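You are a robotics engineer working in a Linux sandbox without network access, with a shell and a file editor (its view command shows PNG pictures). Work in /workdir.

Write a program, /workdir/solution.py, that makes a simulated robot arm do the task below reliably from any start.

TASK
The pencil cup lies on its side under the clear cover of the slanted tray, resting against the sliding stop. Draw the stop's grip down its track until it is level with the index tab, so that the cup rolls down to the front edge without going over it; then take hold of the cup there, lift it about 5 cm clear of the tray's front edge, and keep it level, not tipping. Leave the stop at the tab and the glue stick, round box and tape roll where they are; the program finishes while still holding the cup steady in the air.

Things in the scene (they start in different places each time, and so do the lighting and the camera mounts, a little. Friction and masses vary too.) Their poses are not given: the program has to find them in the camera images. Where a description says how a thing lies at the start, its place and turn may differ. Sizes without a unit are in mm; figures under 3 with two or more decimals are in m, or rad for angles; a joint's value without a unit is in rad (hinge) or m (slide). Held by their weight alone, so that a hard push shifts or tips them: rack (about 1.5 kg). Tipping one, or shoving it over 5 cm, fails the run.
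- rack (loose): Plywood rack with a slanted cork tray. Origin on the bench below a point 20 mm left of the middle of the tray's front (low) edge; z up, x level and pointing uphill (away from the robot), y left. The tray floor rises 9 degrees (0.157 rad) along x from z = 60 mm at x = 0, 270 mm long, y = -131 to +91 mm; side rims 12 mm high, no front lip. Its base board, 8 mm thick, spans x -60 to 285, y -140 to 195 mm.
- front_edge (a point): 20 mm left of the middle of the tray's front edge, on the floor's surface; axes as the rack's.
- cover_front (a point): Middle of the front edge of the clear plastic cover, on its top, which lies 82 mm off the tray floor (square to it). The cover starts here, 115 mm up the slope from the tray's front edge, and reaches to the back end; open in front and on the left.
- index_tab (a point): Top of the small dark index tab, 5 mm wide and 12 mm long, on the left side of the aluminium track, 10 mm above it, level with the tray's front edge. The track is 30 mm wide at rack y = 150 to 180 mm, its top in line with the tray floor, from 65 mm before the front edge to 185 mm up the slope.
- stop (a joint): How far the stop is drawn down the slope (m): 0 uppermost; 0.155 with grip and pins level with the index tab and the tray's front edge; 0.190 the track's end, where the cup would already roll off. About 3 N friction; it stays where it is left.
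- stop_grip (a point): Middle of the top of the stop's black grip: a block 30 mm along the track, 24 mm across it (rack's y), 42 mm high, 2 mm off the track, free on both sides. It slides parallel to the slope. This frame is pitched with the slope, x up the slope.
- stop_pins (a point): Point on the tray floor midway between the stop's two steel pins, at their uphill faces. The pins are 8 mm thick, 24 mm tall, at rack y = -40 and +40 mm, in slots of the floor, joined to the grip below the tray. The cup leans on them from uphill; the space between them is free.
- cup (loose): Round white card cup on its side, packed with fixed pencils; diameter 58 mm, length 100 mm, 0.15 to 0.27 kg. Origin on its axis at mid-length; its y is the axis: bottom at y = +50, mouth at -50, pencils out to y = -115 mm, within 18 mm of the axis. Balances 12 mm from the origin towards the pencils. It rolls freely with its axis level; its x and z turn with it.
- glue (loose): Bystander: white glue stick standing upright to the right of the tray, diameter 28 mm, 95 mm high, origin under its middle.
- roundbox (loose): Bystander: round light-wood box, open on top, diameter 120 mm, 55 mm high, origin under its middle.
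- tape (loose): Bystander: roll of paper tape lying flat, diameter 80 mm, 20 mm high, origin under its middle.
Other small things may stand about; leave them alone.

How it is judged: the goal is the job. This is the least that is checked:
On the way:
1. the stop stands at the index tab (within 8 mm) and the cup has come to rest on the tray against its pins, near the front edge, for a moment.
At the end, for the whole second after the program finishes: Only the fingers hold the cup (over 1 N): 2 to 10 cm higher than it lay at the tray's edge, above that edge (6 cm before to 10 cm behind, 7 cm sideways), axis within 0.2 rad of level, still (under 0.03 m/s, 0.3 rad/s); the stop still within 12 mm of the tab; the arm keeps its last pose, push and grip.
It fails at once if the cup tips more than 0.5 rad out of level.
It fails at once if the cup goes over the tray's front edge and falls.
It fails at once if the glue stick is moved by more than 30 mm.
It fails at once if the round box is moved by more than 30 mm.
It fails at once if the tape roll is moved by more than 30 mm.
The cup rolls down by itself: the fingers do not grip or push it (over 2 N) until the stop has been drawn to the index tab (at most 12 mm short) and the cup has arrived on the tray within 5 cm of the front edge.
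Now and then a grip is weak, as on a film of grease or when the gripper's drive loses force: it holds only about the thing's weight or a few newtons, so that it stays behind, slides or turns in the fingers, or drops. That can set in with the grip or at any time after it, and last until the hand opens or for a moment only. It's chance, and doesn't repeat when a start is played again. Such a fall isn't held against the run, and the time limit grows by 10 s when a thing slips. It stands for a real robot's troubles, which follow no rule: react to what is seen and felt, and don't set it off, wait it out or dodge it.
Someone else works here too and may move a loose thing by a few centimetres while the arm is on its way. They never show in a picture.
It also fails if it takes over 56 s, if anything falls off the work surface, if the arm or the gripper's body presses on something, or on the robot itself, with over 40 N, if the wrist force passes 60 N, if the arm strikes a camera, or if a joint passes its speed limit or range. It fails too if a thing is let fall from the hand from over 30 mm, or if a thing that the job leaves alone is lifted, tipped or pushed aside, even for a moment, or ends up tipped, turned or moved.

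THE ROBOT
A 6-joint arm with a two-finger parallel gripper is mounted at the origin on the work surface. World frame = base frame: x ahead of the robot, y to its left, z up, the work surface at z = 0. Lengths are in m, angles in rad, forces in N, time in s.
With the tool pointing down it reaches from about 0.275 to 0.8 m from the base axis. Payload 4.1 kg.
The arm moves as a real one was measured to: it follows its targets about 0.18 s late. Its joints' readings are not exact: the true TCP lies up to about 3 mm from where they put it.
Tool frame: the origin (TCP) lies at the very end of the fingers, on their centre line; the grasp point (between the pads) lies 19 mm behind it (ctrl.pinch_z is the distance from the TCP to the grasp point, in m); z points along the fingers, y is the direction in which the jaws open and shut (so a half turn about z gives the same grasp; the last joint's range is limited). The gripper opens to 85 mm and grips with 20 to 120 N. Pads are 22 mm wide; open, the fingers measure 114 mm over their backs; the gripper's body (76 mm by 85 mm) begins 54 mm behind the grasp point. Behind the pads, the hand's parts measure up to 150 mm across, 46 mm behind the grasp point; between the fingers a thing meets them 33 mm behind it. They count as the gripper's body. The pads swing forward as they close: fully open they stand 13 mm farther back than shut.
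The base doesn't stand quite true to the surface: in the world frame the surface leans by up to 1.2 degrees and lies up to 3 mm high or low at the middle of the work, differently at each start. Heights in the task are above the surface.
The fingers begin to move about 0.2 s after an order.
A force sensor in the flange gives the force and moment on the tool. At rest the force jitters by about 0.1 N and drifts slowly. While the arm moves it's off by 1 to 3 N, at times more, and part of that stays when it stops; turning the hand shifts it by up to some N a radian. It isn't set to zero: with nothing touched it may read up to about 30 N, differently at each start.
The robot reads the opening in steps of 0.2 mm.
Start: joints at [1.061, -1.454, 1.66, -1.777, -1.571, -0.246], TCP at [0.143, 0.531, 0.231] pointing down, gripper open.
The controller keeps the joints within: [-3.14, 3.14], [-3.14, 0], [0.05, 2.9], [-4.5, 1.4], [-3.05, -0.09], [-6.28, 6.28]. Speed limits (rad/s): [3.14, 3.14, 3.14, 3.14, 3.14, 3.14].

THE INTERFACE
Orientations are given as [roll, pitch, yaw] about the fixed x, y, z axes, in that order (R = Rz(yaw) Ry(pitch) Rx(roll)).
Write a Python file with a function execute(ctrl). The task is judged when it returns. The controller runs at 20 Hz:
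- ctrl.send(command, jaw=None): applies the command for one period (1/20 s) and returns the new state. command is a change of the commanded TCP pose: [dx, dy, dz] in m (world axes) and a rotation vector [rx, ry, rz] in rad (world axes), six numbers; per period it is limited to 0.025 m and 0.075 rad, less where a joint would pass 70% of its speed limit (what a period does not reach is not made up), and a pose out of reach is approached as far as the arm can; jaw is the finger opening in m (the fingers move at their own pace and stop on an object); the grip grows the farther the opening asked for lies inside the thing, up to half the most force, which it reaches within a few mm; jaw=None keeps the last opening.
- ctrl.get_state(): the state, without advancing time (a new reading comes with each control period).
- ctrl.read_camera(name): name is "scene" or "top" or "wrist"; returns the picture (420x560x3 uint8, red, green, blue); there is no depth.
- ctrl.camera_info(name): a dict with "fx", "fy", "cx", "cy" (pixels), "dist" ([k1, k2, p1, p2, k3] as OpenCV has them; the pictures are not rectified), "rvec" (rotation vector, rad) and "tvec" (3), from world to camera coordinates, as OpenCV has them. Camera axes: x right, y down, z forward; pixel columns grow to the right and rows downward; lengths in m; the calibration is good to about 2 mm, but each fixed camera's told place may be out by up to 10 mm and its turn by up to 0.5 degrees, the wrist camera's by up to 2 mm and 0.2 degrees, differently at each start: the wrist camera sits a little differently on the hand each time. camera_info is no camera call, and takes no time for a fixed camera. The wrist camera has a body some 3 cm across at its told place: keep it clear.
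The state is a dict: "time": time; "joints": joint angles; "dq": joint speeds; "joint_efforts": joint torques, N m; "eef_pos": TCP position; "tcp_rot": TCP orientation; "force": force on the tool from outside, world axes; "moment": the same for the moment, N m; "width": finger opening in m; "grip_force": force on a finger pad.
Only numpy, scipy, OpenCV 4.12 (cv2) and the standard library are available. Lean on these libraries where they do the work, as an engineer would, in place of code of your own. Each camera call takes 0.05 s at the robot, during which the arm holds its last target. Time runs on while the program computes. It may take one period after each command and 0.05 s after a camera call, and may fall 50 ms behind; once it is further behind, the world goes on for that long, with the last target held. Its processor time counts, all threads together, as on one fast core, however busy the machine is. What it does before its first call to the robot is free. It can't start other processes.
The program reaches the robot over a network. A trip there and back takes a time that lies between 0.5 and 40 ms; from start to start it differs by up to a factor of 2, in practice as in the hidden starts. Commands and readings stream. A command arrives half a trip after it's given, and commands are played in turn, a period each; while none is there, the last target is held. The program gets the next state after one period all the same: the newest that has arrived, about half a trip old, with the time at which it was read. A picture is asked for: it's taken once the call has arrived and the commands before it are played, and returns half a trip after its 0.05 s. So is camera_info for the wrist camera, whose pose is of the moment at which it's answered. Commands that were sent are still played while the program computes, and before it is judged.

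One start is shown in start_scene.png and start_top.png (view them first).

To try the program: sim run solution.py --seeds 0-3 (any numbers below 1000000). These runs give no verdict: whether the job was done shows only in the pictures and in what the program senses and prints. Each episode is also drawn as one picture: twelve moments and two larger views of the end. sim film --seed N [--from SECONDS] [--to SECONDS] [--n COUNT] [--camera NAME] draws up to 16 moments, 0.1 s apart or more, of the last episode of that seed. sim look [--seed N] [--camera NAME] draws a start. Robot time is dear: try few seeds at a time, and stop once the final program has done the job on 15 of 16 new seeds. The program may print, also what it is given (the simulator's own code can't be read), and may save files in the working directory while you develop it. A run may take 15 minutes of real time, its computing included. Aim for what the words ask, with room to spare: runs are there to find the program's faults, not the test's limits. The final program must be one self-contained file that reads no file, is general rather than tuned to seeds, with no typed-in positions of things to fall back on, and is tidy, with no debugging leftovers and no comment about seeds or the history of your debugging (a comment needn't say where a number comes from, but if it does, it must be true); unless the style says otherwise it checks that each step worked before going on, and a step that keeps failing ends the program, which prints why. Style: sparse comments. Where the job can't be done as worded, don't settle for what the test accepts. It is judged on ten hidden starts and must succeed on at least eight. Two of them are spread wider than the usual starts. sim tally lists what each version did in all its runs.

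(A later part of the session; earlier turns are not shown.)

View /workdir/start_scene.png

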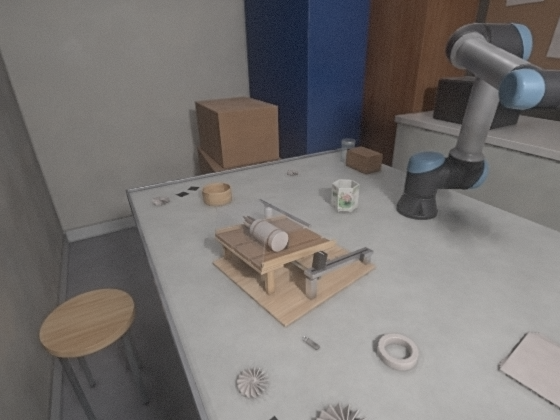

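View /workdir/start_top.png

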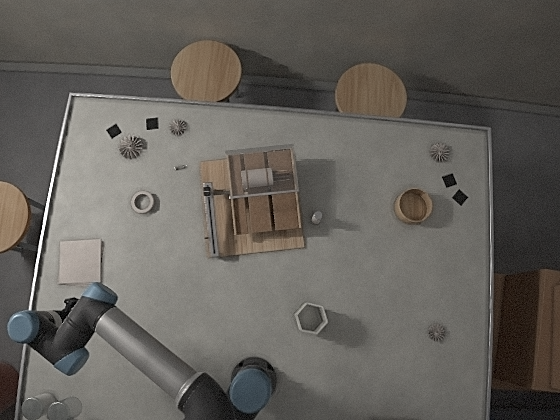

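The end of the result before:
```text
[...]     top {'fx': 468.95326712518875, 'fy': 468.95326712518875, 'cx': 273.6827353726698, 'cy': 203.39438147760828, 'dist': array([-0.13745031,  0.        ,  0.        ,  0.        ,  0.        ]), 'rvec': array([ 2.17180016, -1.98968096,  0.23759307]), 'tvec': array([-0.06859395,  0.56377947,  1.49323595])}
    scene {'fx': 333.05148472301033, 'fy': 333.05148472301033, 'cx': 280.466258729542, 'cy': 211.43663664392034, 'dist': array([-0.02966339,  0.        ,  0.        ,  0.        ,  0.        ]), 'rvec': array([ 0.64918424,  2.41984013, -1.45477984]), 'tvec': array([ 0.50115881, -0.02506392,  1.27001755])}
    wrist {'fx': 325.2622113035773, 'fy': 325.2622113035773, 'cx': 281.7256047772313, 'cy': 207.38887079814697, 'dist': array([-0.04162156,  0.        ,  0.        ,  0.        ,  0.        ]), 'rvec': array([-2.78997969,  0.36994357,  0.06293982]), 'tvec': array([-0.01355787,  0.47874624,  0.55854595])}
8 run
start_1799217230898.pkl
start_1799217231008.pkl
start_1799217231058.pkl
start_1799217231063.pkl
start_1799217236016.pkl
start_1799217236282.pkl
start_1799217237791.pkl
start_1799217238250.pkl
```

```bash
cd /workdir; python3 -c "
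import pickle,glob,numpy as np
from scipy.spatial.transform import Rotation as Ro
np.set_printoptions(precision=4,suppress=True)
D=pickle.load(open(sorted(glob.glob('d/start*'))[0],'rb'))
s=D['s'];Rt=Ro.from_euler('xyz',s['tcp_rot']).as_matrix()
for c in ('top','scene','wrist'):
  i=D[c][1];R=Ro.from_rotvec(i['rvec']).as_matrix();p=-R.T@i['tvec'];print(c,p,'\n',R.T)
print(Rt);print(Rt.T@(p-s['eef_pos']));print(Rt.T@R.T)
"; ls pics
```

```text
top [ 0.2177 -0.0344  1.6103] 
 [[-0.0723 -0.9711  0.2276]
 [-0.9973  0.0732 -0.0043]
 [-0.0125 -0.2273 -0.9737]]
scene [1.0093 0.7694 0.6064] 
 [[-0.8685  0.2537 -0.4259]
 [ 0.4954  0.4126 -0.7644]
 [-0.0182 -0.8749 -0.484 ]]
wrist [0.1787 0.6082 0.3736] 
 [[ 0.9654 -0.2464 -0.0853]
 [-0.2608 -0.9135 -0.3121]
 [-0.001   0.3236 -0.9462]]
[[ 0.2607  0.9654  0.    ]
 [ 0.9654 -0.2607  0.    ]
 [ 0.      0.     -1.    ]]
[ 0.0837  0.014  -0.1423]
[[-0.     -0.9462 -0.3236]
 [ 1.      0.0003 -0.001 ]
 [ 0.001  -0.3236  0.9462]]
look_1.png
look_10.png
look_11.png
look_12.png
look_13.png
look_2.png
look_3.png
look_4.png
look_5.png
look_6.png
look_7.png
look_8.png
look_9.png
```

```bash
cd /workdir; cat > base.py <<'E'
import cv2
import numpy as np
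from scipy.spatial.transform import Rotation as Rot
cv2.setNumThreads(1)
DT=0.05
SLOPE=0.157
class Pose:
    def __init__(self, R, p): self.R, self.p = np.asarray(R,float), np.asarray(p,float)
    def __call__(self, x): return np.asarray(x,float) @ self.R.T + self.p
    def __mul__(self, o): return Pose(self.R@o.R, self(o.p))
    def inv(self): return Pose(self.R.T, -self.R.T@self.p)
def rot(*v): return Rot.from_rotvec(v).as_matrix()
TRAY=Pose(rot(0,-SLOPE,0),[0,0,0.06])
class View:
    def __init__(self,img,i):
        self.img,self.i=img,i
        self.cam=Pose(rot(*i['rvec']),i['tvec']); self.eye=self.cam.inv().p
    def project(self,P):
        c=self.cam(P); u=c[...,:2]/np.maximum(c[...,2:],1e-3)
        r2=np.minimum((u*u).sum(-1,keepdims=True),2)
        return u*(1+self.i['dist'][0]*r2)*[self.i['fx'],self.i['fy']]+[self.i['cx'],self.i['cy']]
def sample(img,uv):
    m=uv.reshape(-1,uv.shape[-2],2).astype(np.float32)
    return cv2.remap(img,m,None,cv2.INTER_LINEAR).reshape(uv.shape[:-1]+img.shape[2:])
def wood(img):
    f=cv2.GaussianBlur(img.astype(np.float32),(0,0),1.0)
    w=(f[...,0]-f[...,2])/(f.sum(-1)+20)
    return np.clip((w-np.median(w)-0.02)/0.04,0,1)
def coarse(v):
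    xs,ys=np.meshgrid(np.arange(-.09,.32,.02),np.arange(-.17,.23,.02)); xs=xs.ravel();ys=ys.ravel()
    W=wood(v.img)
    g=np.arange(-.1,1.1,.004),np.arange(-.6,.6,.004)
    X,Y=np.meshgrid(*g,indexing='ij'); B=sample(W,v.project(np.stack([X,Y,0*X+.02],-1)))
    best=(-9,)
    t=np.arange(-65,66)*.004; U,V=np.meshgrid(t,t,indexing='ij')
    for a in np.arange(-.8,.8,.03):
        x=np.cos(a)*U+np.sin(a)*V+.1125; y=-np.sin(a)*U+np.cos(a)*V+.0275
        d=np.maximum(abs(x-.1125)-.1725,abs(y-.0275)-.1675)
        T=((d<0)&(d>-.05))*1.-((d>0)&(d<.03))
        r=cv2.matchTemplate(B,T.astype(np.float32),cv2.TM_CCORR); i,j=np.unravel_index(r.argmax(),r.shape)
        if r[i,j]>best[0]: best=(r[i,j],a,g[0][i+65],g[1][j+65])
    _,a,x,y=best; R=rot(0,0,a)
    return Pose(R,np.array([x,y,0])-R@[.1125,.0275,0]),best
class Arm:
    def __init__(s,ctrl):
        s.c=ctrl; s.s=ctrl.get_state(); s.cmd=s.pose(); s.log=[]
    def pose(s): return Pose(Rot.from_euler('xyz',s.s['tcp_rot']).as_matrix(),s.s['eef_pos'])
    def step(s,T=None,jaw=None):
        T=T or s.cmd
        s.s=s.c.send(np.r_[T.p-s.cmd.p,Rot.from_matrix(T.R@s.cmd.R.T).as_rotvec()],jaw); s.cmd=T; s.log.append((s.s,T.p))
    def wait(s,t,jaw=None):
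        for _ in range(round(t/DT)): s.step(jaw=jaw)
    def move(s,T,v=.2,jaw=None):
        A=s.cmd; w=Rot.from_matrix(T.R@A.R.T).as_rotvec()
        n=int(max(np.linalg.norm(T.p-A.p)/v,np.linalg.norm(w)/.7,.4)*1.3/DT)
        for k in range(1,n+1):
            u=k/n; u=u*u*(3-2*u); s.step(Pose(rot(*(w*u))@A.R,A.p+u*(T.p-A.p)),jaw)
    def look(s,n): return View(s.c.read_camera(n),s.c.camera_info(n))
HAND=np.array([[0,1,0],[1,0,0],[0,0,-1.]])
E
cat > p1.py <<'E'
exec(open('/workdir/base.py').read())
import pickle,time
def execute(ctrl):
    a=Arm(ctrl); V={}
    V['top']=a.look('top');V['scene']=a.look('scene')
    rack,b=coarse(V['top']);print(b,rack.p); T=rack*TRAY
    for n,p in (('over',[.07,.06,.19]),('grip',[.155,.165,.09]),('mid',[.08,.165,.10]),('tab',[0,.165,.09]),('cup',[.02,-.01,.12])):
        a.move(T*Pose(HAND,p),.3); a.wait(.5); V[n]=a.look('wrist'); print(n,a.s['time'],a.pose().p-a.cmd.p,a.s['force'])
    pickle.dump(({k:(v.img,v.i) for k,v in V.items()},rack.R,rack.p),open(f'd/v_{rack.p[0]:.3f}_{rack.p[1]:.3f}.pkl','wb'))
E
python3 - <<'E'
exec(open('base.py').read())
import pickle,glob,time
o=[]
for f in sorted(glob.glob('d/start*')):
    D=pickle.load(open(f,'rb')); v=View(*D['top']); t=time.time(); r,b=coarse(v); print(b,r.p,time.time()-t)
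    im=v.img[...,::-1].copy()
    cv2.polylines(im,[v.project(r([[-.06,-.14,.008],[.285,-.14,.008],[.285,.195,.008],[-.06,.195,.008]])).round().astype(int)],True,(0,255,0))
    o.append(cv2.resize(im[100:300,170:390],None,fx=2,fy=2))
cv2.imwrite('z.png',np.vstack([np.hstack(o[:4]),np.hstack(o[4:])]))
E
```

View /workdir/z.png

```text
(np.float32(2797.024), np.float64(-0.16999999999999948), np.float64(0.5560000000000006), np.float64(0.020000000000000573)) [0.4404692  0.01192943 0.        ] 0.15742063522338867
(np.float32(2728.752), np.float64(-0.22999999999999954), np.float64(0.5800000000000006), np.float64(0.02800000000000058)) [0.46419315 0.02687165 0.        ] 0.14348816871643066
(np.float32(2684.0342), np.float64(0.2500000000000009), np.float64(0.5800000000000006), np.float64(0.024000000000000576)) [ 0.47780096 -0.03047804  0.        ] 0.14185523986816406
(np.float32(2599.9272), np.float64(0.0400000000000007), np.float64(0.5440000000000006), np.float64(-0.1679999999999996)) [ 0.43268969 -0.1999768   0.        ] 0.1269516944885254
(np.float32(2624.3643), np.float64(-0.1999999999999995), np.float64(0.6040000000000006), np.float64(-0.03999999999999948)) [ 0.4882791  -0.04460153  0.        ] 0.13248419761657715
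(np.float32(2742.961), np.float64(-0.10999999999999943), np.float64(0.5440000000000006), np.float64(0.06000000000000061)) [0.42916104 0.04501627 0.        ] 0.12541747093200684
(np.float32(2557.4238), np.float64(-0.04999999999999938), np.float64(0.6160000000000007), np.float64(-0.09999999999999953)) [ 0.50226617 -0.12184298  0.        ] 0.12771964073181152
(np.float32(2828.4077), np.float64(-0.10999999999999943), np.float64(0.5960000000000006), np.float64(0.14400000000000068)) [0.48116104 0.12901627 0.        ] 0.16662907600402832
```

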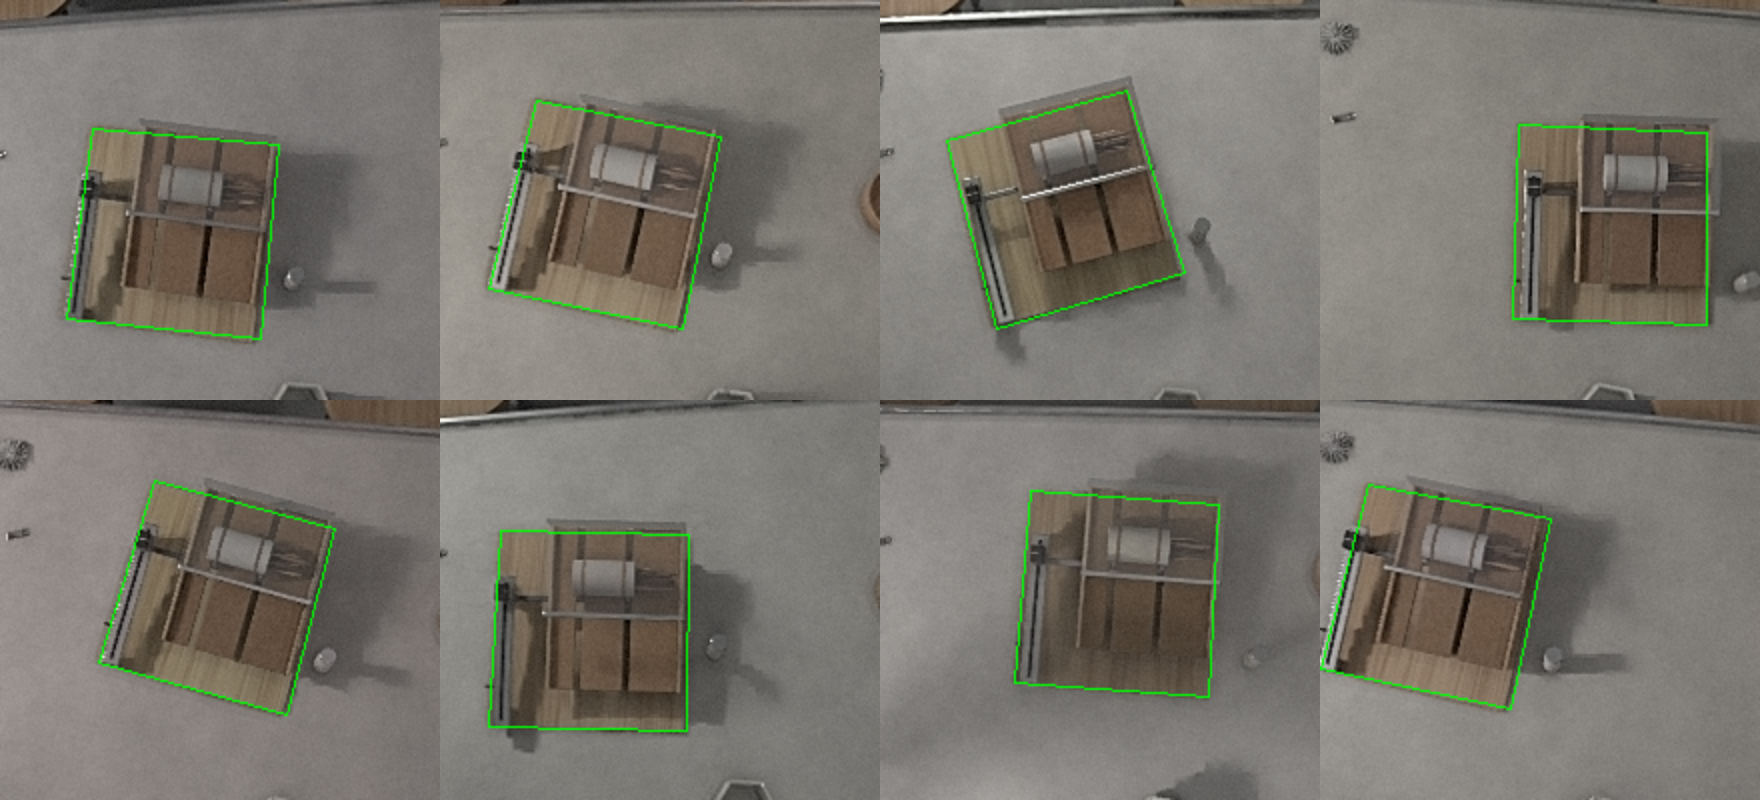

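```bash
cd /workdir; sim run p1.py --seeds 1-3; python3 - <<'E'
import pickle,glob,cv2,numpy as np
for n,f in enumerate(sorted(glob.glob('d/v_*'))):
    V,_,_=pickle.load(open(f,'rb'))
    L=[V[k][0][...,::-1] for k in ('over','grip','mid','tab','cup','top')]
    cv2.imwrite(f'z{n}.png',np.vstack([np.hstack(L[:3]),np.hstack(L[3:])]))
E
```

View /workdir/z0.png

View /workdir/z2.png

```text
seed 1: ran (9.47 s, 0.07 s of it while the program computed)
  peaks (forces smoothed over 0.04 s; joint_speed as a share of its limit): {'wrist_N': 1.5, 'joint_speed': 0.36}
  printed:
    (np.float32(2684.0342), np.float64(0.2500000000000009), np.float64(0.5800000000000006), np.float64(0.024000000000000576)) [ 0.47780096 -0.03047804  0.        ]
    over 3.3 [-3.42753204e-05  4.23040067e-05 -9.02656232e-06] [  3.1159801  -15.19809961  -7.08917383]
    grip 4.5833 [-7.66078229e-05 -1.16252528e-04  5.91924216e-05] [  3.4112877  -15.65355068  -7.27584804]
    mid 5.6667 [1.18655661e-04 2.90429382e-05 1.73393370e-05] [  3.21205996 -15.38032802  -7.07577493]
    tab 6.75 [1.24338475e-04 2.61723149e-05 5.34805786e-05] [  4.17094007 -14.86126374  -6.98042816]
    cup 8.0833 [-4.59826022e-05  1.31305176e-04 -3.40634354e-05] [  3.82412086 -15.40051882  -6.76881248]
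seed 2: ran (9.32 s, 0.07 s of it while the program computed)
  peaks (forces smoothed over 0.04 s; joint_speed as a share of its limit): {'wrist_N': 1.5, 'joint_speed': 0.27}
  printed:
    (np.float32(2797.024), np.float64(-0.16999999999999948), np.float64(0.5560000000000006), np.float64(0.020000000000000573)) [0.4404692  0.01192943 0.        ]
    over 3.2 [-2.38466989e-05  3.37665789e-05 -6.66362106e-06] [ -0.73501313  -6.59219487 -25.53405633]
    grip 4.475 [-1.06619241e-04 -7.90830293e-05  4.85192539e-05] [ -0.05177236  -6.11838901 -24.66031826]
    mid 5.55 [ 1.20364544e-04 -1.60963889e-05  1.96838248e-05] [ -0.95535343  -6.61069251 -25.17129841]
    tab 6.625 [ 1.20416808e-04 -1.50301289e-05  4.68056040e-05] [ -0.98637154  -6.83520942 -25.23447228]
    cup 7.95 [ 2.74373677e-05  1.18790787e-04 -1.98813411e-05] [ -0.8441865   -6.35537546 -25.44188845]
seed 3: ran (10.07 s, 0.1 s of it while the program computed)
  peaks (forces smoothed over 0.04 s; joint_speed as a share of its limit): {'wrist_N': 1.49, 'joint_speed': 0.37}
  printed:
    (np.float32(2599.9272), np.float64(0.0400000000000007), np.float64(0.5440000000000006), np.float64(-0.1679999999999996)) [ 0.43268969 -0.1999768   0.        ]
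    over 3.9167 [-2.21092378e-05  3.74947108e-05 -9.79694039e-06] [7.40989278 0.52679001 0.11782146]
    grip 5.2 [-9.50569561e-05 -9.76375188e-05  6.01864126e-05] [ 8.29847475 -0.24643807  0.0137649 ]
    mid 6.2833 [ 1.25067392e-04 -2.95574550e-06  2.14765512e-05] [8.59260747 0.24289413 0.78283642]
    tab 7.3583 [ 1.22766756e-04 -3.21237582e-06  5.13885873e-05] [ 8.10087938 -0.11179028 -0.06111032]
    cup 8.6833 [-1.82154472e-05  1.43245306e-04 -4.02046625e-05] [ 7.97301375  0.8720056  -0.02587757]
seed 1 drawn, picture: /workdir/pics/film_11_1.png
seed 2 drawn, picture: /workdir/pics/film_11_2.png
seed 3 drawn, picture: /workdir/pics/film_11_3.png
3 run
```

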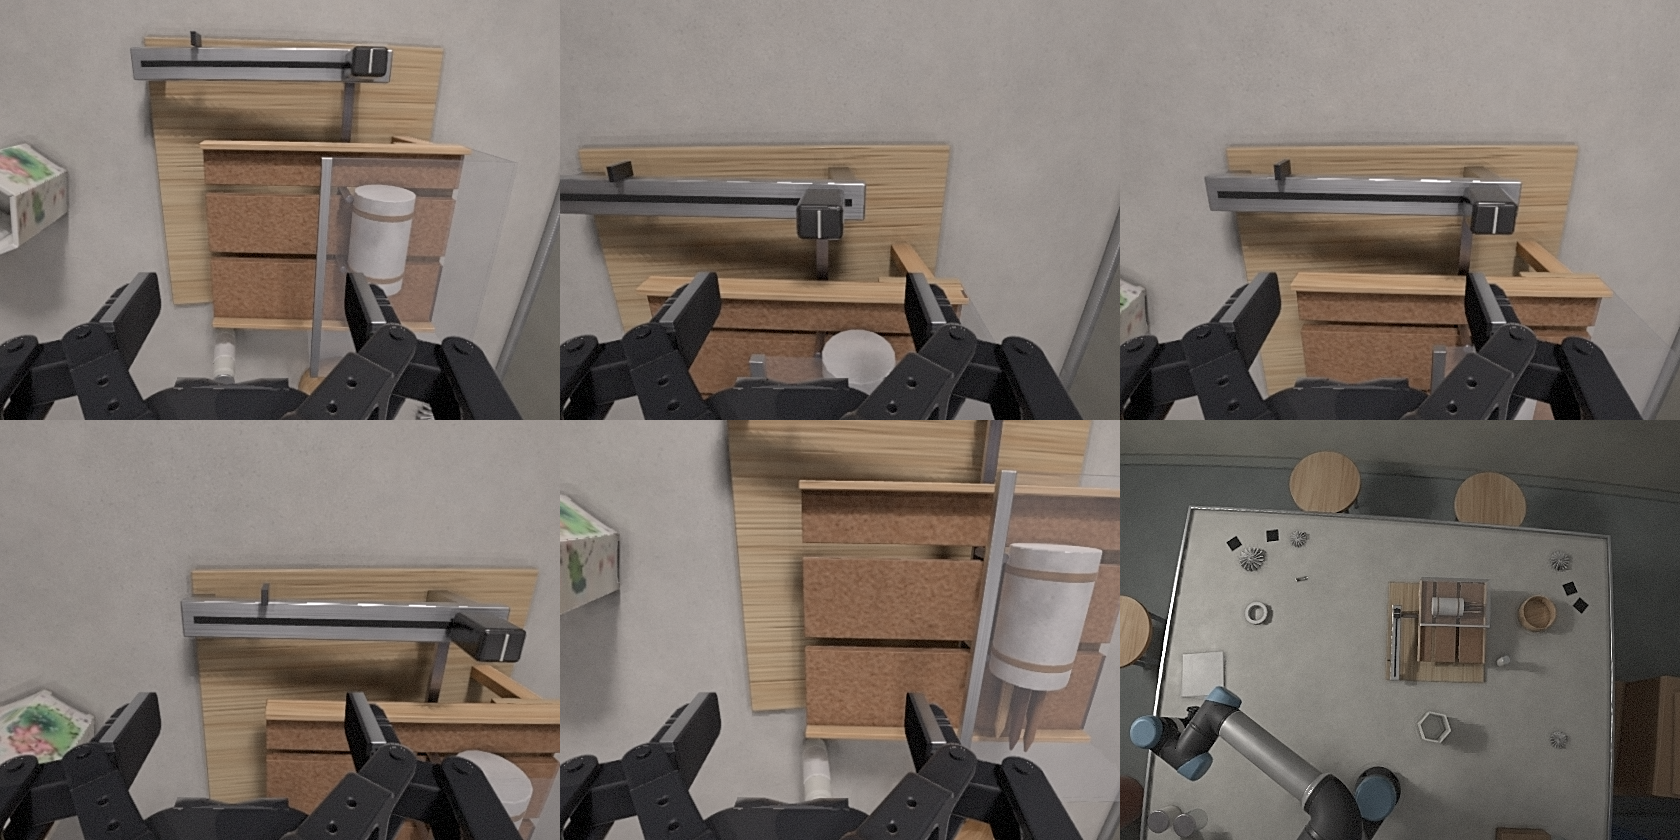

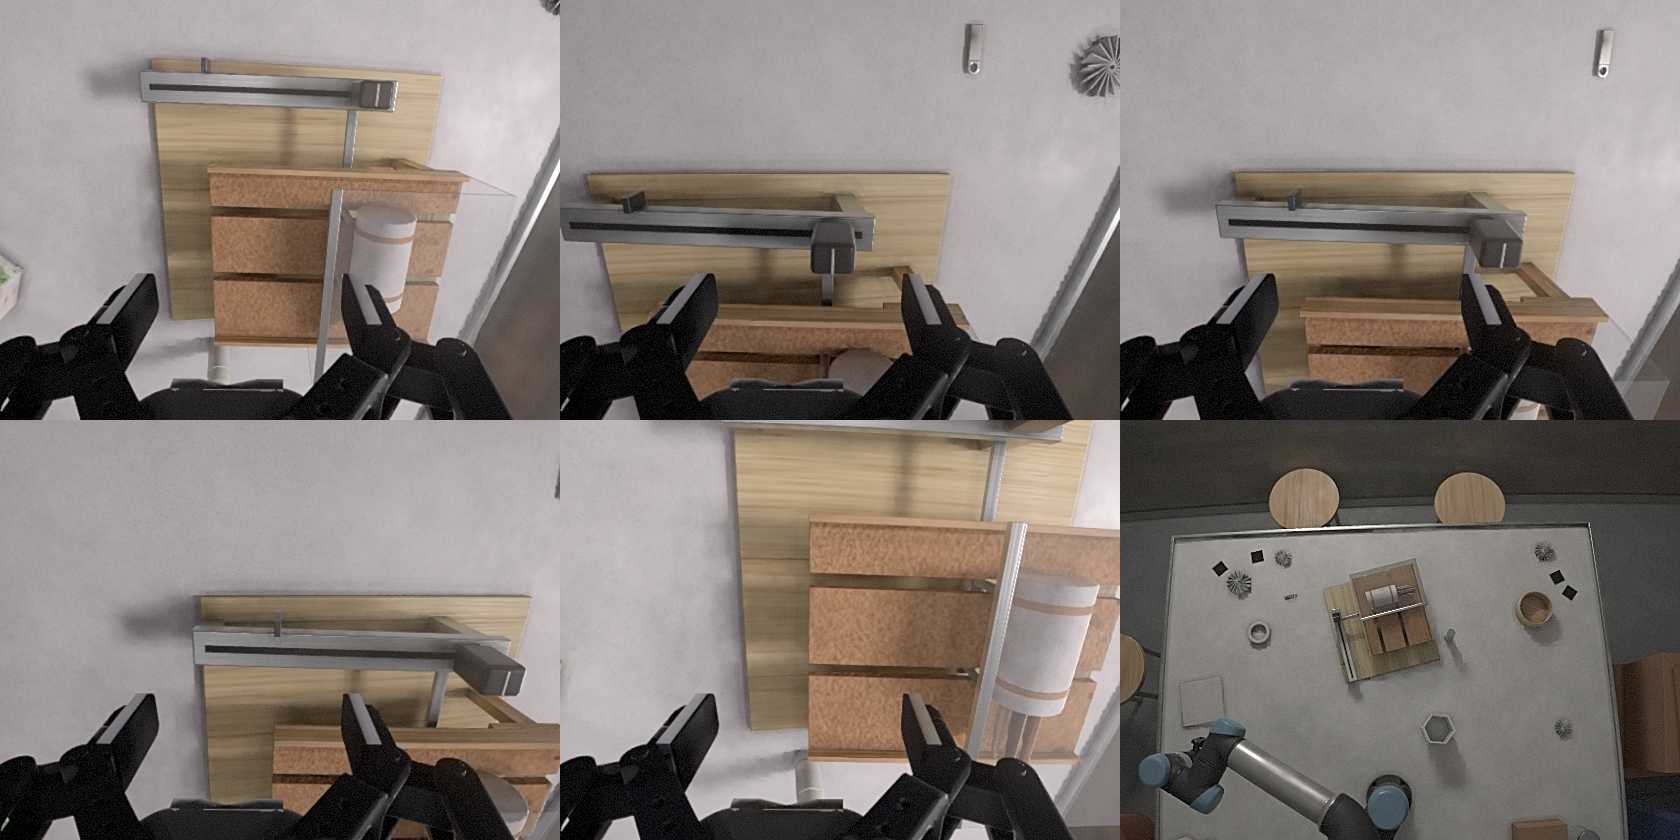

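```bash
cd /workdir; cat > vis.py <<'E'
exec(open('/workdir/base.py').read())
from scipy.optimize import least_squares
from scipy.ndimage import gaussian_filter1d
IDENT=Pose(np.eye(3),np.zeros(3))
def chans(img):
    f=img.astype(np.float32)
    s=f.sum(-1)
    return np.dstack([(f[...,0]-f[...,2])/(s+30)*8,np.log(s+30)])
def line(frame,a,b,n,ch,step=.012):
    a,b=np.array(a,float),np.array(b,float); L=np.linalg.norm(b-a); k=max(1,int(L/step))
    P=frame(a+(b-a)*((np.arange(k)+.5)/k)[:,None])
    return np.c_[P,np.tile(np.r_[frame.R@(b-a)/L,frame.R@n,ch],(k,1))]
def rack_edges(eye):
    e=TRAY.inv()(eye); X,Y=np.eye(3)[:2]
    zl=0 if eye[1]>.195 else .008; zf=0 if eye[0]<-.06 else .008
    return np.vstack([
      line(IDENT,(-.055,.195,zl),(.28,.195,zl),-Y,0),
      line(IDENT,(-.06,-.135,zf),(-.06,.12,zf),X,0),
      line(IDENT,(.285,.11,.008),(.285,.19,.008),-X,0,.008),
      line(TRAY,(-.04,.15,0),(.18,.15,0),-Y,0),
      line(TRAY,(-.05,.1685,0),(.13,.1685,0),Y,1),
      line(TRAY,(-.05,.1615,0),(.13,.1615,0),-Y,1),
      line(TRAY,(.185,.153,0),(.185,.177,0),X,0,.008),
    ])
def measure(v,C,T,E,r):
    P=T(E[:,:3]); uv=v.project(P)
    t=v.project(P+1e-3*E[:,3:6]@T.R.T)-uv; t/=np.linalg.norm(t,axis=1,keepdims=True)
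    n=t[:,::-1]*[1,-1]; n*=np.sign(((v.project(P+1e-3*E[:,6:9]@T.R.T)-uv)*n).sum(1))[:,None]
    s=np.arange(-r-2,r+2.1,.5)
    g=uv[:,None,None]+s[None,:,None,None]*n[:,None,None]+np.arange(-3,4)[None,None,:,None]*t[:,None,None]
    pr=sample(C,g.reshape(len(E),-1,2)).reshape(len(E),len(s),7,-1).mean(2)[np.arange(len(E)),:,E[:,9].astype(int)]
    d=gaussian_filter1d(pr,2,axis=1,order=1)*2
    k=d[:,4:-4].argmax(1)+4; i=np.arange(len(E)); a,b,c=d[i,k-1],d[i,k],d[i,k+1]
    off=s[k]+.25*np.clip((a-c)/np.minimum(a-2*b+c,-1e-9),-2,2)
    vis=(uv[:,0]>6)&(uv[:,0]<554)&(uv[:,1]>6)&((uv[:,1]<262)|((abs(uv[:,0]-252)<75)&(uv[:,1]<360)))
    return uv+off[:,None]*n,n,vis,vis&(b>.04)
def nudge(T,x): return T*Pose(rot(*x[3:]),x[:3])
def fit(v,C,T0,model,sig,radii=(12,6,3,2)):
    x=np.zeros(6); sig=np.array(sig)
    for r in radii:
        T=nudge(T0,x*sig); E=model(T.inv()(v.eye)); q,n,vis,ok=measure(v,C,T,E,r)
        res=lambda x: ((v.project(nudge(T0,x*sig)(E[ok,:3]))-q[ok])*n[ok]).sum(1)
        x=least_squares(lambda x:np.r_[res(x),.7*x],x,loss='cauchy',f_scale=max(r/4,.7),max_nfev=10).x
    e=res(x)
    return nudge(T0,x*sig),(abs(e)<1.2).sum()/max(vis.sum(),1),(E,q,ok,e)
def search(v,C,T0,model,grid):
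    E=model(T0.inv()(v.eye)); E=E[E[:,9]==0]
    W=np.clip(cv2.GaussianBlur(C[...,0],(0,0),2),0.1,.6)
    best=(-1e9,)
    D=np.stack(np.meshgrid(grid[0],grid[1],[0.]),-1).reshape(-1,1,3)
    for a in grid[2]:
        R=rot(0,0,a); S=[]
        for sg in (1,-1):
            uv=v.project(T0((E[:,:3]+sg*.006*E[:,6:9])@R.T+D)); S.append(sample(W,uv))
        sc=((S[0]-S[1])*(uv[...,1]<262)*(S[0]*S[1]>0)).sum(1); k=sc.argmax()
        if sc[k]>best[0]: best=(sc[k],T0*Pose(R,D[k,0]))
    return best[1]
E
cat > t1.py <<'E'
exec(open('vis.py').read())
import pickle,glob,time
np.set_printoptions(precision=1,suppress=True)
rows=[]
for f in sorted(glob.glob('d/v_*')):
    V,R,p=pickle.load(open(f,'rb')); T=Pose(R,p); o=[]
    for k in ('over','grip','mid','tab'):
        v=View(*V[k]); C=chans(v.img); t=time.time()
        g=np.arange(-.06,.061,.006)
        T1=search(v,C,Pose(R,p),rack_edges,(g,g,np.arange(-.15,.16,.03))); t1=time.time()-t
        T2,q,(E,Q,ok,e)=fit(v,C,T1,rack_edges,[.02,.02,.005,.012,.012,.05])
        print(k,T1.p*1e3,T2.p*1e3,Rot.from_matrix(T2.R).as_euler('xyz')*1e3,round(q,2),round(t1,2),round(time.time()-t,2))
        X,Y=np.meshgrid(np.arange(-.08,.22,.0005),np.arange(.21,-.06,-.0005))
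        if k in('over','mid'):
            im=sample(v.img,v.project((T2*TRAY)(np.stack([X,Y,0*X],-1))))[...,::-1].copy()
            for x in range(0,600,20): im[::4,x]=(0,255,0) if x!=160 else (0,0,255)
            for y in range(0,540,20): im[y,::4]=(0,255,0) if y!=420 else (0,0,255)
            o.append(im)
    rows.append(np.vstack(o))
cv2.imwrite('z.png',np.hstack(rows))
E
python3 t1.py
```

View /workdir/z.png

```text
over [ 438.2 -187.7    0. ] [ 434.2 -190.6   -2.7] [-17.7 -30.1  25.6] 0.83 0.09 0.14
grip [ 438.2 -187.7    0. ] [ 433.3 -188.8   -5.2] [  3.4 -27.6  30.7] 0.57 0.11 0.16
mid [ 438.2 -187.7    0. ] [ 432.9 -192.2   -2.7] [-24.6 -33.1  29.8] 0.67 0.09 0.14
tab [ 438.2 -187.7    0. ] [ 432.5 -194.9  -10. ] [-18.8 -63.7  36.8] 0.75 0.09 0.15
over [430.7  25.8   0. ] [428.9  23.1  -0.8] [  13.9  -14.6 -216.7] 0.82 0.09 0.13
grip [430.7  25.8   0. ] [427.5  24.2  -2.1] [  21.4   -9.6 -216.7] 0.8 0.1 0.13
mid [430.7  25.8   0. ] [427.1  23.3  -2.6] [  22.1  -10.  -217.1] 0.78 0.1 0.15
tab [435.6  18.9   0. ] [426.7  22.1  -3. ] [  22.9   -9.8 -218.3] 0.8 0.13 0.18
over [486.6 -40.6   0. ] [483.8 -41.8   3.8] [ -4.1  16.9 212.5] 0.84 0.14 0.18
grip [486.6 -40.6   0. ] [488.5 -42.3 -20.1] [ 52.1  -0.3 217.3] 0.85 0.11 0.15
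mid [480.8 -42.1   0. ] [491.7 -42.4 -19. ] [ 51.9   8.5 215.9] 0.89 0.09 0.13
tab [480.8 -42.1   0. ] [482.7 -45.1  -6.5] [ 11.4 -14.3 220.2] 0.79 0.09 0.13
```

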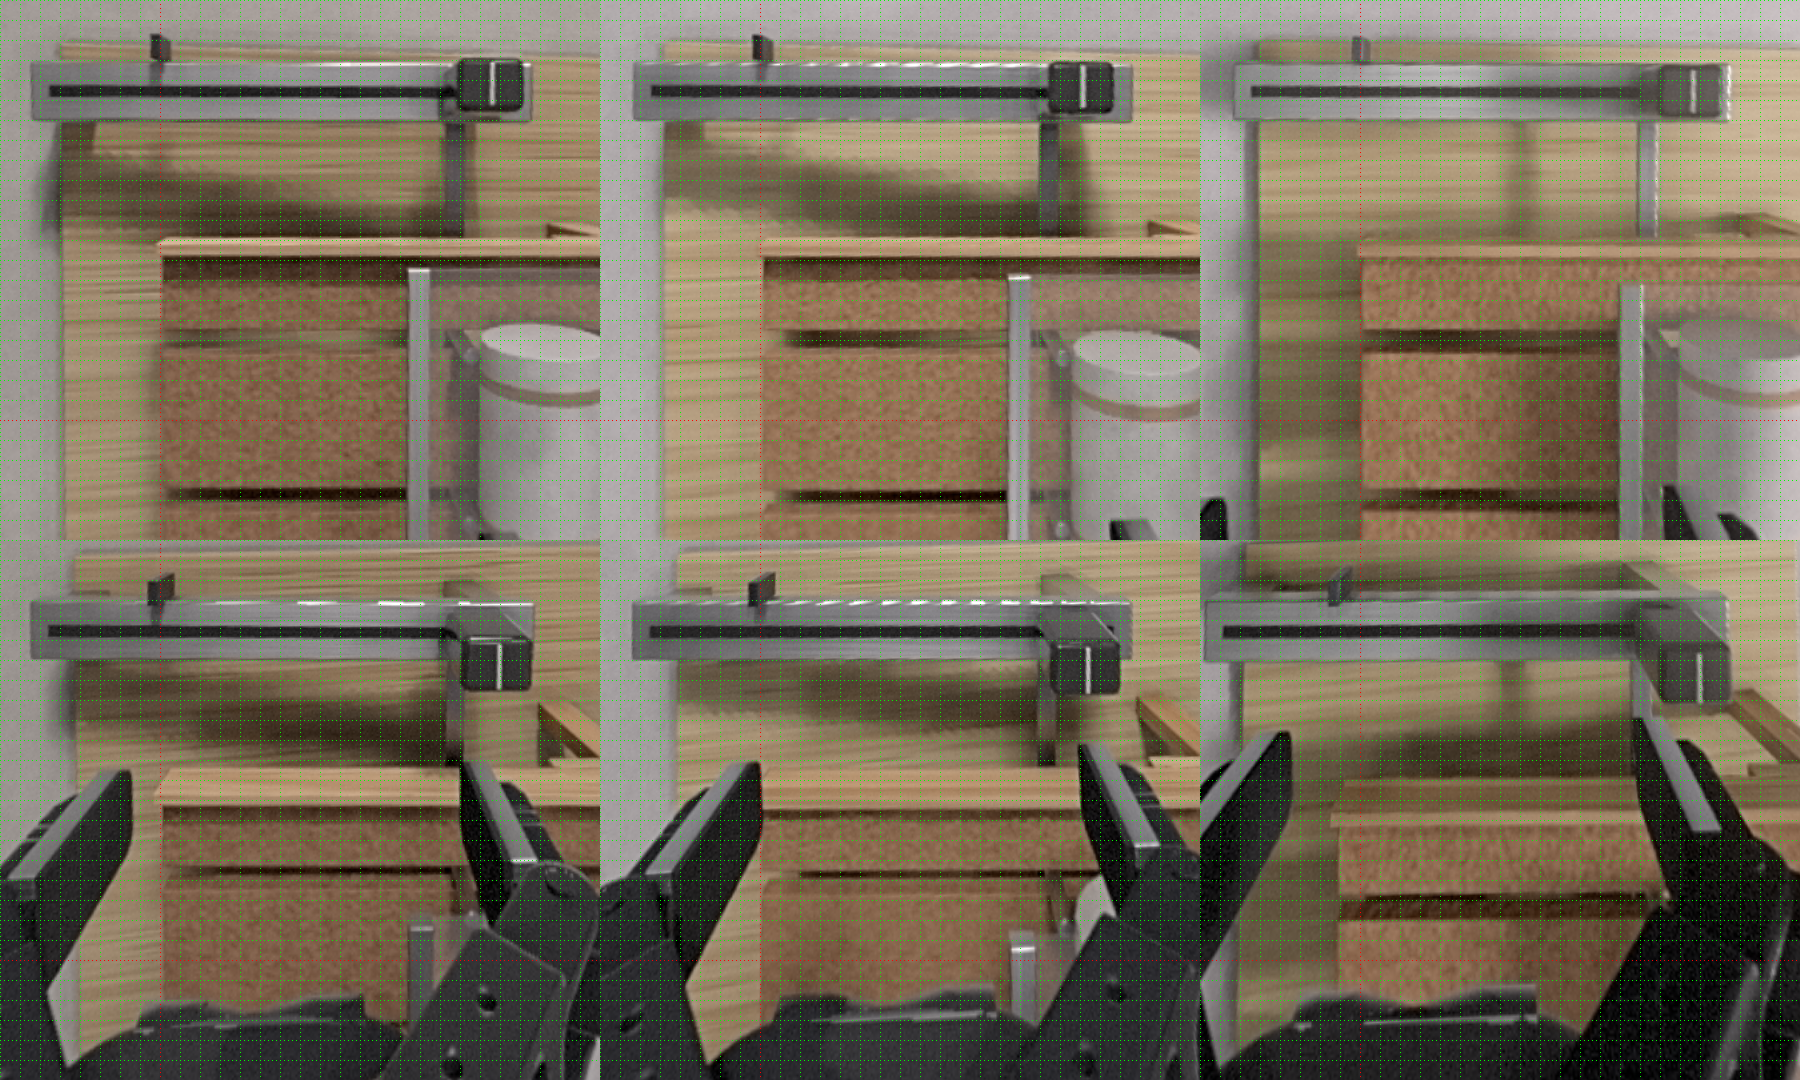

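```bash
cd /workdir; python3 - <<'E'
import pickle,glob,cv2,numpy as np
o=[]
for n,f in enumerate(sorted(glob.glob('d/v_*'))):
    if n==1: continue
    V,_,_=pickle.load(open(f,'rb'))
    im=V['over'][0][20:350,120:480]; f=im.astype(np.float32)
    L=cv2.GaussianBlur(f.sum(-1),(0,0),8)
    a=np.clip(40+(f[...,0]-f[...,2])/L*900,0,255).astype(np.uint8);b=np.clip(40+(f[...,0]-1.4*f[...,1]+.4*f[...,2])/L*1500,0,255).astype(np.uint8)
    o.append(cv2.resize(np.hstack([im[...,::-1],np.dstack([a]*3),np.dstack([b]*3)]),None,fx=1.8,fy=1.8,interpolation=cv2.INTER_CUBIC))
cv2.imwrite('z.png',np.vstack(o))
E
```

View /workdir/z.png

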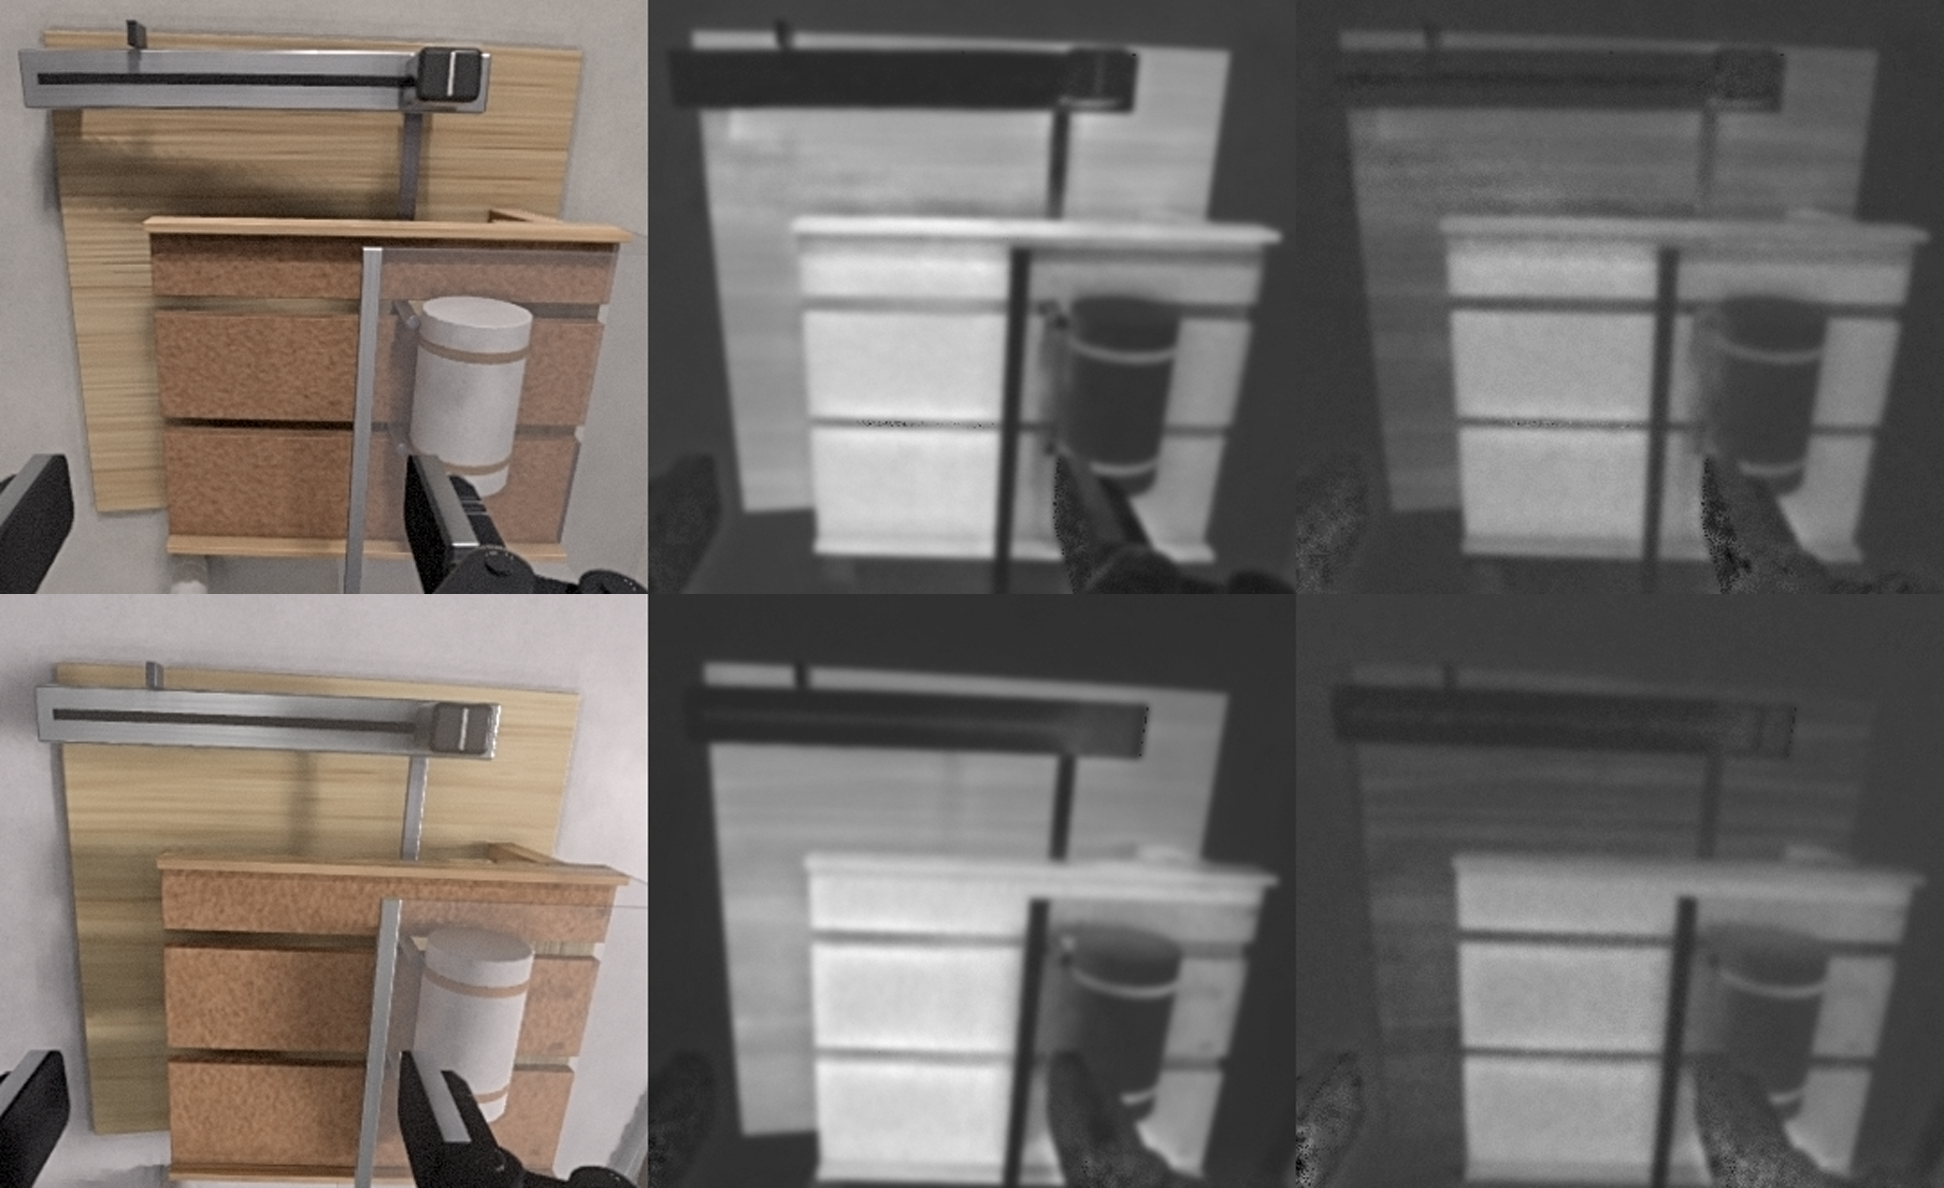

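```bash
cd /workdir; cat > vis2.py <<'E'
exec(open('/workdir/vis.py').read())
def chans(img):
    f=img.astype(np.float32); s=f.sum(-1)
    L=cv2.GaussianBlur(s,(0,0),8)+30
    return np.dstack([(f[...,0]-f[...,2])*8/L,s/L,(f[...,0]-1.4*f[...,1]+.4*f[...,2])*14/L])
def groups(eye):
    e=TRAY.inv()(eye); X,Y=np.eye(3)[:2]
    zl=0 if eye[1]>.195 else .008; zf=0 if eye[0]<-.06 else .008
    return dict(
      bl=line(IDENT,(.02,.195,zl),(.28,.195,zl),-Y,0),
      bf=line(IDENT,(-.06,-.135,zf),(-.06,.11,zf),X,0),
      bb=line(IDENT,(.285,.08,.008),(.285,.19,.008),-X,0,.008),
      br=line(IDENT,(-.056,-.14,.008),(-.02,-.14,.008),Y,0,.008),
      tr=line(TRAY,(-.04,.15,0 if e[1]>.15 else -.01),(.13,.15,0 if e[1]>.15 else -.01),-Y,0),
      tl=line(TRAY,(.01,.18,0 if e[1]<.18 else -.01),(.13,.18,0 if e[1]<.18 else -.01),Y,0),
      s1=line(TRAY,(-.05,.168,0),(.13,.168,0),Y,1),
      s2=line(TRAY,(-.05,.162,0),(.13,.162,0),-Y,1),
      te=line(TRAY,(.185,.153,0),(.185,.177,0),X,0,.008),
      se=line(TRAY,(-.055,.164,0),(-.055,.166,0),-X,1),
      fe=line(TRAY,(0,-.12,0),(0,.08,0),X,2),
      c1=line(TRAY,(.005,.045,0),(.1,.045,0),Y,2),
      c2=line(TRAY,(.005,-.035,0),(.1,-.035,0),Y,2),
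      rr=line(TRAY,(.005,-.131,.012),(.1,-.131,.012),Y,0),
      b1=line(TRAY,(.115,-.06,.082 if e[0]>.115 else .076),(.115,.085,.082 if e[0]>.115 else .076),-X,0),
      b2=line(TRAY,(.123,-.06,.082),(.123,.085,.082),X,0),
    )
def rack_edges(eye): return np.vstack(list(groups(eye).values()))
def mfit(vs,T0,model,sig,radii=(12,6,3,2)):
    x=np.zeros(6); sig=np.array(sig)
    for r in radii:
        T=nudge(T0,x*sig); M=[]
        for v in vs:
            E=model(T.inv()(v.eye)); M.append((v,E)+measure(v,v.C,T,E,r))
        def res(x):
            T=nudge(T0,x*sig)
            return [((v.project(T(E[:,:3]))-q)*n).sum(1)*ok for v,E,q,n,vis,ok in M]
        x=least_squares(lambda x:np.concatenate(res(x)+[.7*x]),x,loss='cauchy',f_scale=max(r/4,.7),max_nfev=10).x
    return nudge(T0,x*sig),M,res(x)
E
cat > t2.py <<'E'
exec(open('vis2.py').read())
import pickle,glob,time
np.set_printoptions(precision=1,suppress=True)
def pr(k,T,*a): print(k,T.p*1e3,Rot.from_matrix(T.R).as_euler('xyz')*1e3,(T*TRAY)([.155,.165,.02])*1e3,*a)
for f in sorted(glob.glob('d/v_*')):
    V,R,p=pickle.load(open(f,'rb')); vs=[View(*V[k]) for k in ('over','grip','mid','tab','cup')]
    for v in vs: v.C=chans(v.img)
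    g=np.arange(-.06,.061,.006); sig=[.02,.02,.004,.012,.012,.05]
    T1=search(vs[0],vs[0].C,Pose(R,p),rack_edges,(g,g,np.arange(-.15,.16,.03)))
    T2,_,_=mfit(vs[:1],T1,rack_edges,sig)
    T,M,e=mfit(vs,T2,rack_edges,sig,(6,3,3)); pr('all',T)
    print('   '+' '.join('%5s'%k for k in groups(np.zeros(3))))
    for (v,E,q,n,vis,ok),ee in zip(M,e):
        i=0;s='   '
        for k,G in groups(T.inv()(v.eye)).items():
            m=ok[i:i+len(G)]; s+='%5.1f '%(np.median(-ee[i:i+len(G)][m])*np.median(v.cam(T(G[:,:3]))[:,2])/.325) if m.any() else '    . '; i+=len(G)
        print(s)
    for v in vs:
        T3,M,e=mfit([v],T1,rack_edges,sig); pr('   ',T3,round(((abs(e[0])<1.2)&M[0][-1]).sum()/M[0][-2].sum(),2))
E
python3 t2.py
```

```text
all [ 434.7 -190.1   -4.4] [  3.8 -18.1  29.9] [577.8 -21.2 102.9]
      bl    bf    bb    br    tr    tl    s1    s2    te    se    fe    c1    c2    rr    b1    b2
    -0.3   0.3  -0.7   1.2  -0.5  -0.1  -0.3  -0.3   0.2   0.2  -0.2   0.7   0.6  -0.3   0.2  -0.1 
    -0.8  -0.4   1.1     .  -1.7   0.5   0.6  -0.8  -1.2     .     .   2.1     .     .     .     . 
     0.3  -0.8   0.8     .  -0.5  -0.5  -0.4   0.1  -1.2   1.9  -1.4   1.0     .     .   1.2     . 
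     1.6  -1.1  -0.1     .   0.6  -1.7  -1.7   1.3  -0.6   1.4  -1.5   0.1     .     .     .     . 
       .   1.0  -1.8  -0.4     .     .     .     .     .     .   0.6  -0.1  -1.0  -1.4  -2.1   1.6 
    [ 434.9 -189.7   -4.9] [  5.8 -20.3  27.1] [578.1 -21.3 103.1] 0.98
    [ 433.5 -189.    -6.8] [ 10.7 -21.   27.2] [576.7 -21.2 102. ] 0.98
    [ 433.4 -190.    -7.1] [ 11.5 -24.4  26.9] [576.3 -22.3 102.4] 0.96
    [ 433.6 -191.3   -6.5] [ 10.1 -24.   26.4] [576.6 -23.5 102.8] 0.95
    [ 435.9 -190.    -2.1] [  5.2 -12.4  26. ] [580.2 -21.7 104.6] 0.88
all [429.   22.4  -0.5] [  18.2    2.9 -216.2] [610.8 149.4 106. ]
      bl    bf    bb    br    tr    tl    s1    s2    te    se    fe    c1    c2    rr    b1    b2
    -0.5   0.6  -1.4   1.0  -0.8   0.0  -0.0  -0.3   0.2   0.2  -0.0   0.8   0.7  -0.2   0.4  -0.3 
    -0.4  -0.5   1.2     .  -1.5   0.4   0.4  -0.5  -1.9     .     .   1.8     .     .     .     . 
     0.6  -1.0   0.8     .  -0.4  -0.7  -0.6   0.3  -1.8   2.0     .   1.2     .     .     .     . 
     1.7  -1.5   0.1     .   0.6  -1.8  -1.8   1.3  -1.1   1.8  -1.9   0.4     .     .     .     . 
       .   1.5  -3.0  -0.6     .     .     .     .     .     .   1.0  -0.2  -1.1  -1.7  -2.1   1.5 
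    [429.5  22.8  -0.9] [  19.6   -2.4 -218.6] [611.  149.4 106.7] 0.99
    [427.5  23.5  -2.6] [  22.8   -2.8 -219. ] [608.9 149.7 105.5] 0.97
    [428.2  22.1  -4.9] [  26.3   -7.1 -217.9] [608.9 148.2 104.5] 0.97
    [427.2  21.6  -3. ] [  24.6   -5.2 -219.6] [608.3 147.5 105.8] 0.94
    [430.4  21.7   0.8] [  14.3   -2.8 -220.1] [612.2 148.6 107.5] 0.85
all [484.6 -42.1   1.5] [  2.   19.  211.1] [598.6 150.9 103. ]
      bl    bf    bb    br    tr    tl    s1    s2    te    se    fe    c1    c2    rr    b1    b2
    -0.1   0.0  -0.6   1.4  -0.4   0.0  -0.2  -0.3   0.1   1.0  -0.5   0.3   0.4   0.6   0.2  -0.1 
    -0.2     .   1.4     .  -1.7   0.9   0.5  -0.7  -1.9   2.7     .   2.0     .     .     .     . 
     0.8     .   1.0     .  -0.7  -0.1  -0.5   0.3  -1.7   2.5  -2.1   1.0     .     .     .     . 
     2.0  -1.5   0.3     .   0.4  -1.2  -1.5   1.5  -0.9   2.0  -2.0   0.0     .     .     .     . 
       .   0.8  -1.8  -0.0  -1.9     .     .     .   1.1     .   0.4  -0.8  -1.0  -0.8  -2.1   1.6 
    [484.4 -41.7   1.1] [  5.2  17.1 209.7] [598.6 150.7 103.4] 0.99
    [484.5 -42.8  -3. ] [  2.9  10.1 212.7] [597.3 150.   99.9] 0.99
    [483.8 -43.7  -2.5] [  2.6   3.6 213.7] [595.8 149.2 101.4] 0.96
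    [483.9 -44.7  -0. ] [ -2.6   8.  212.3] [596.4 148.7 102.4] 0.92
    [484.7 -41.    5.2] [ 18.6  28.4 217.7] [598.8 151.2 107.9] 0.76
```

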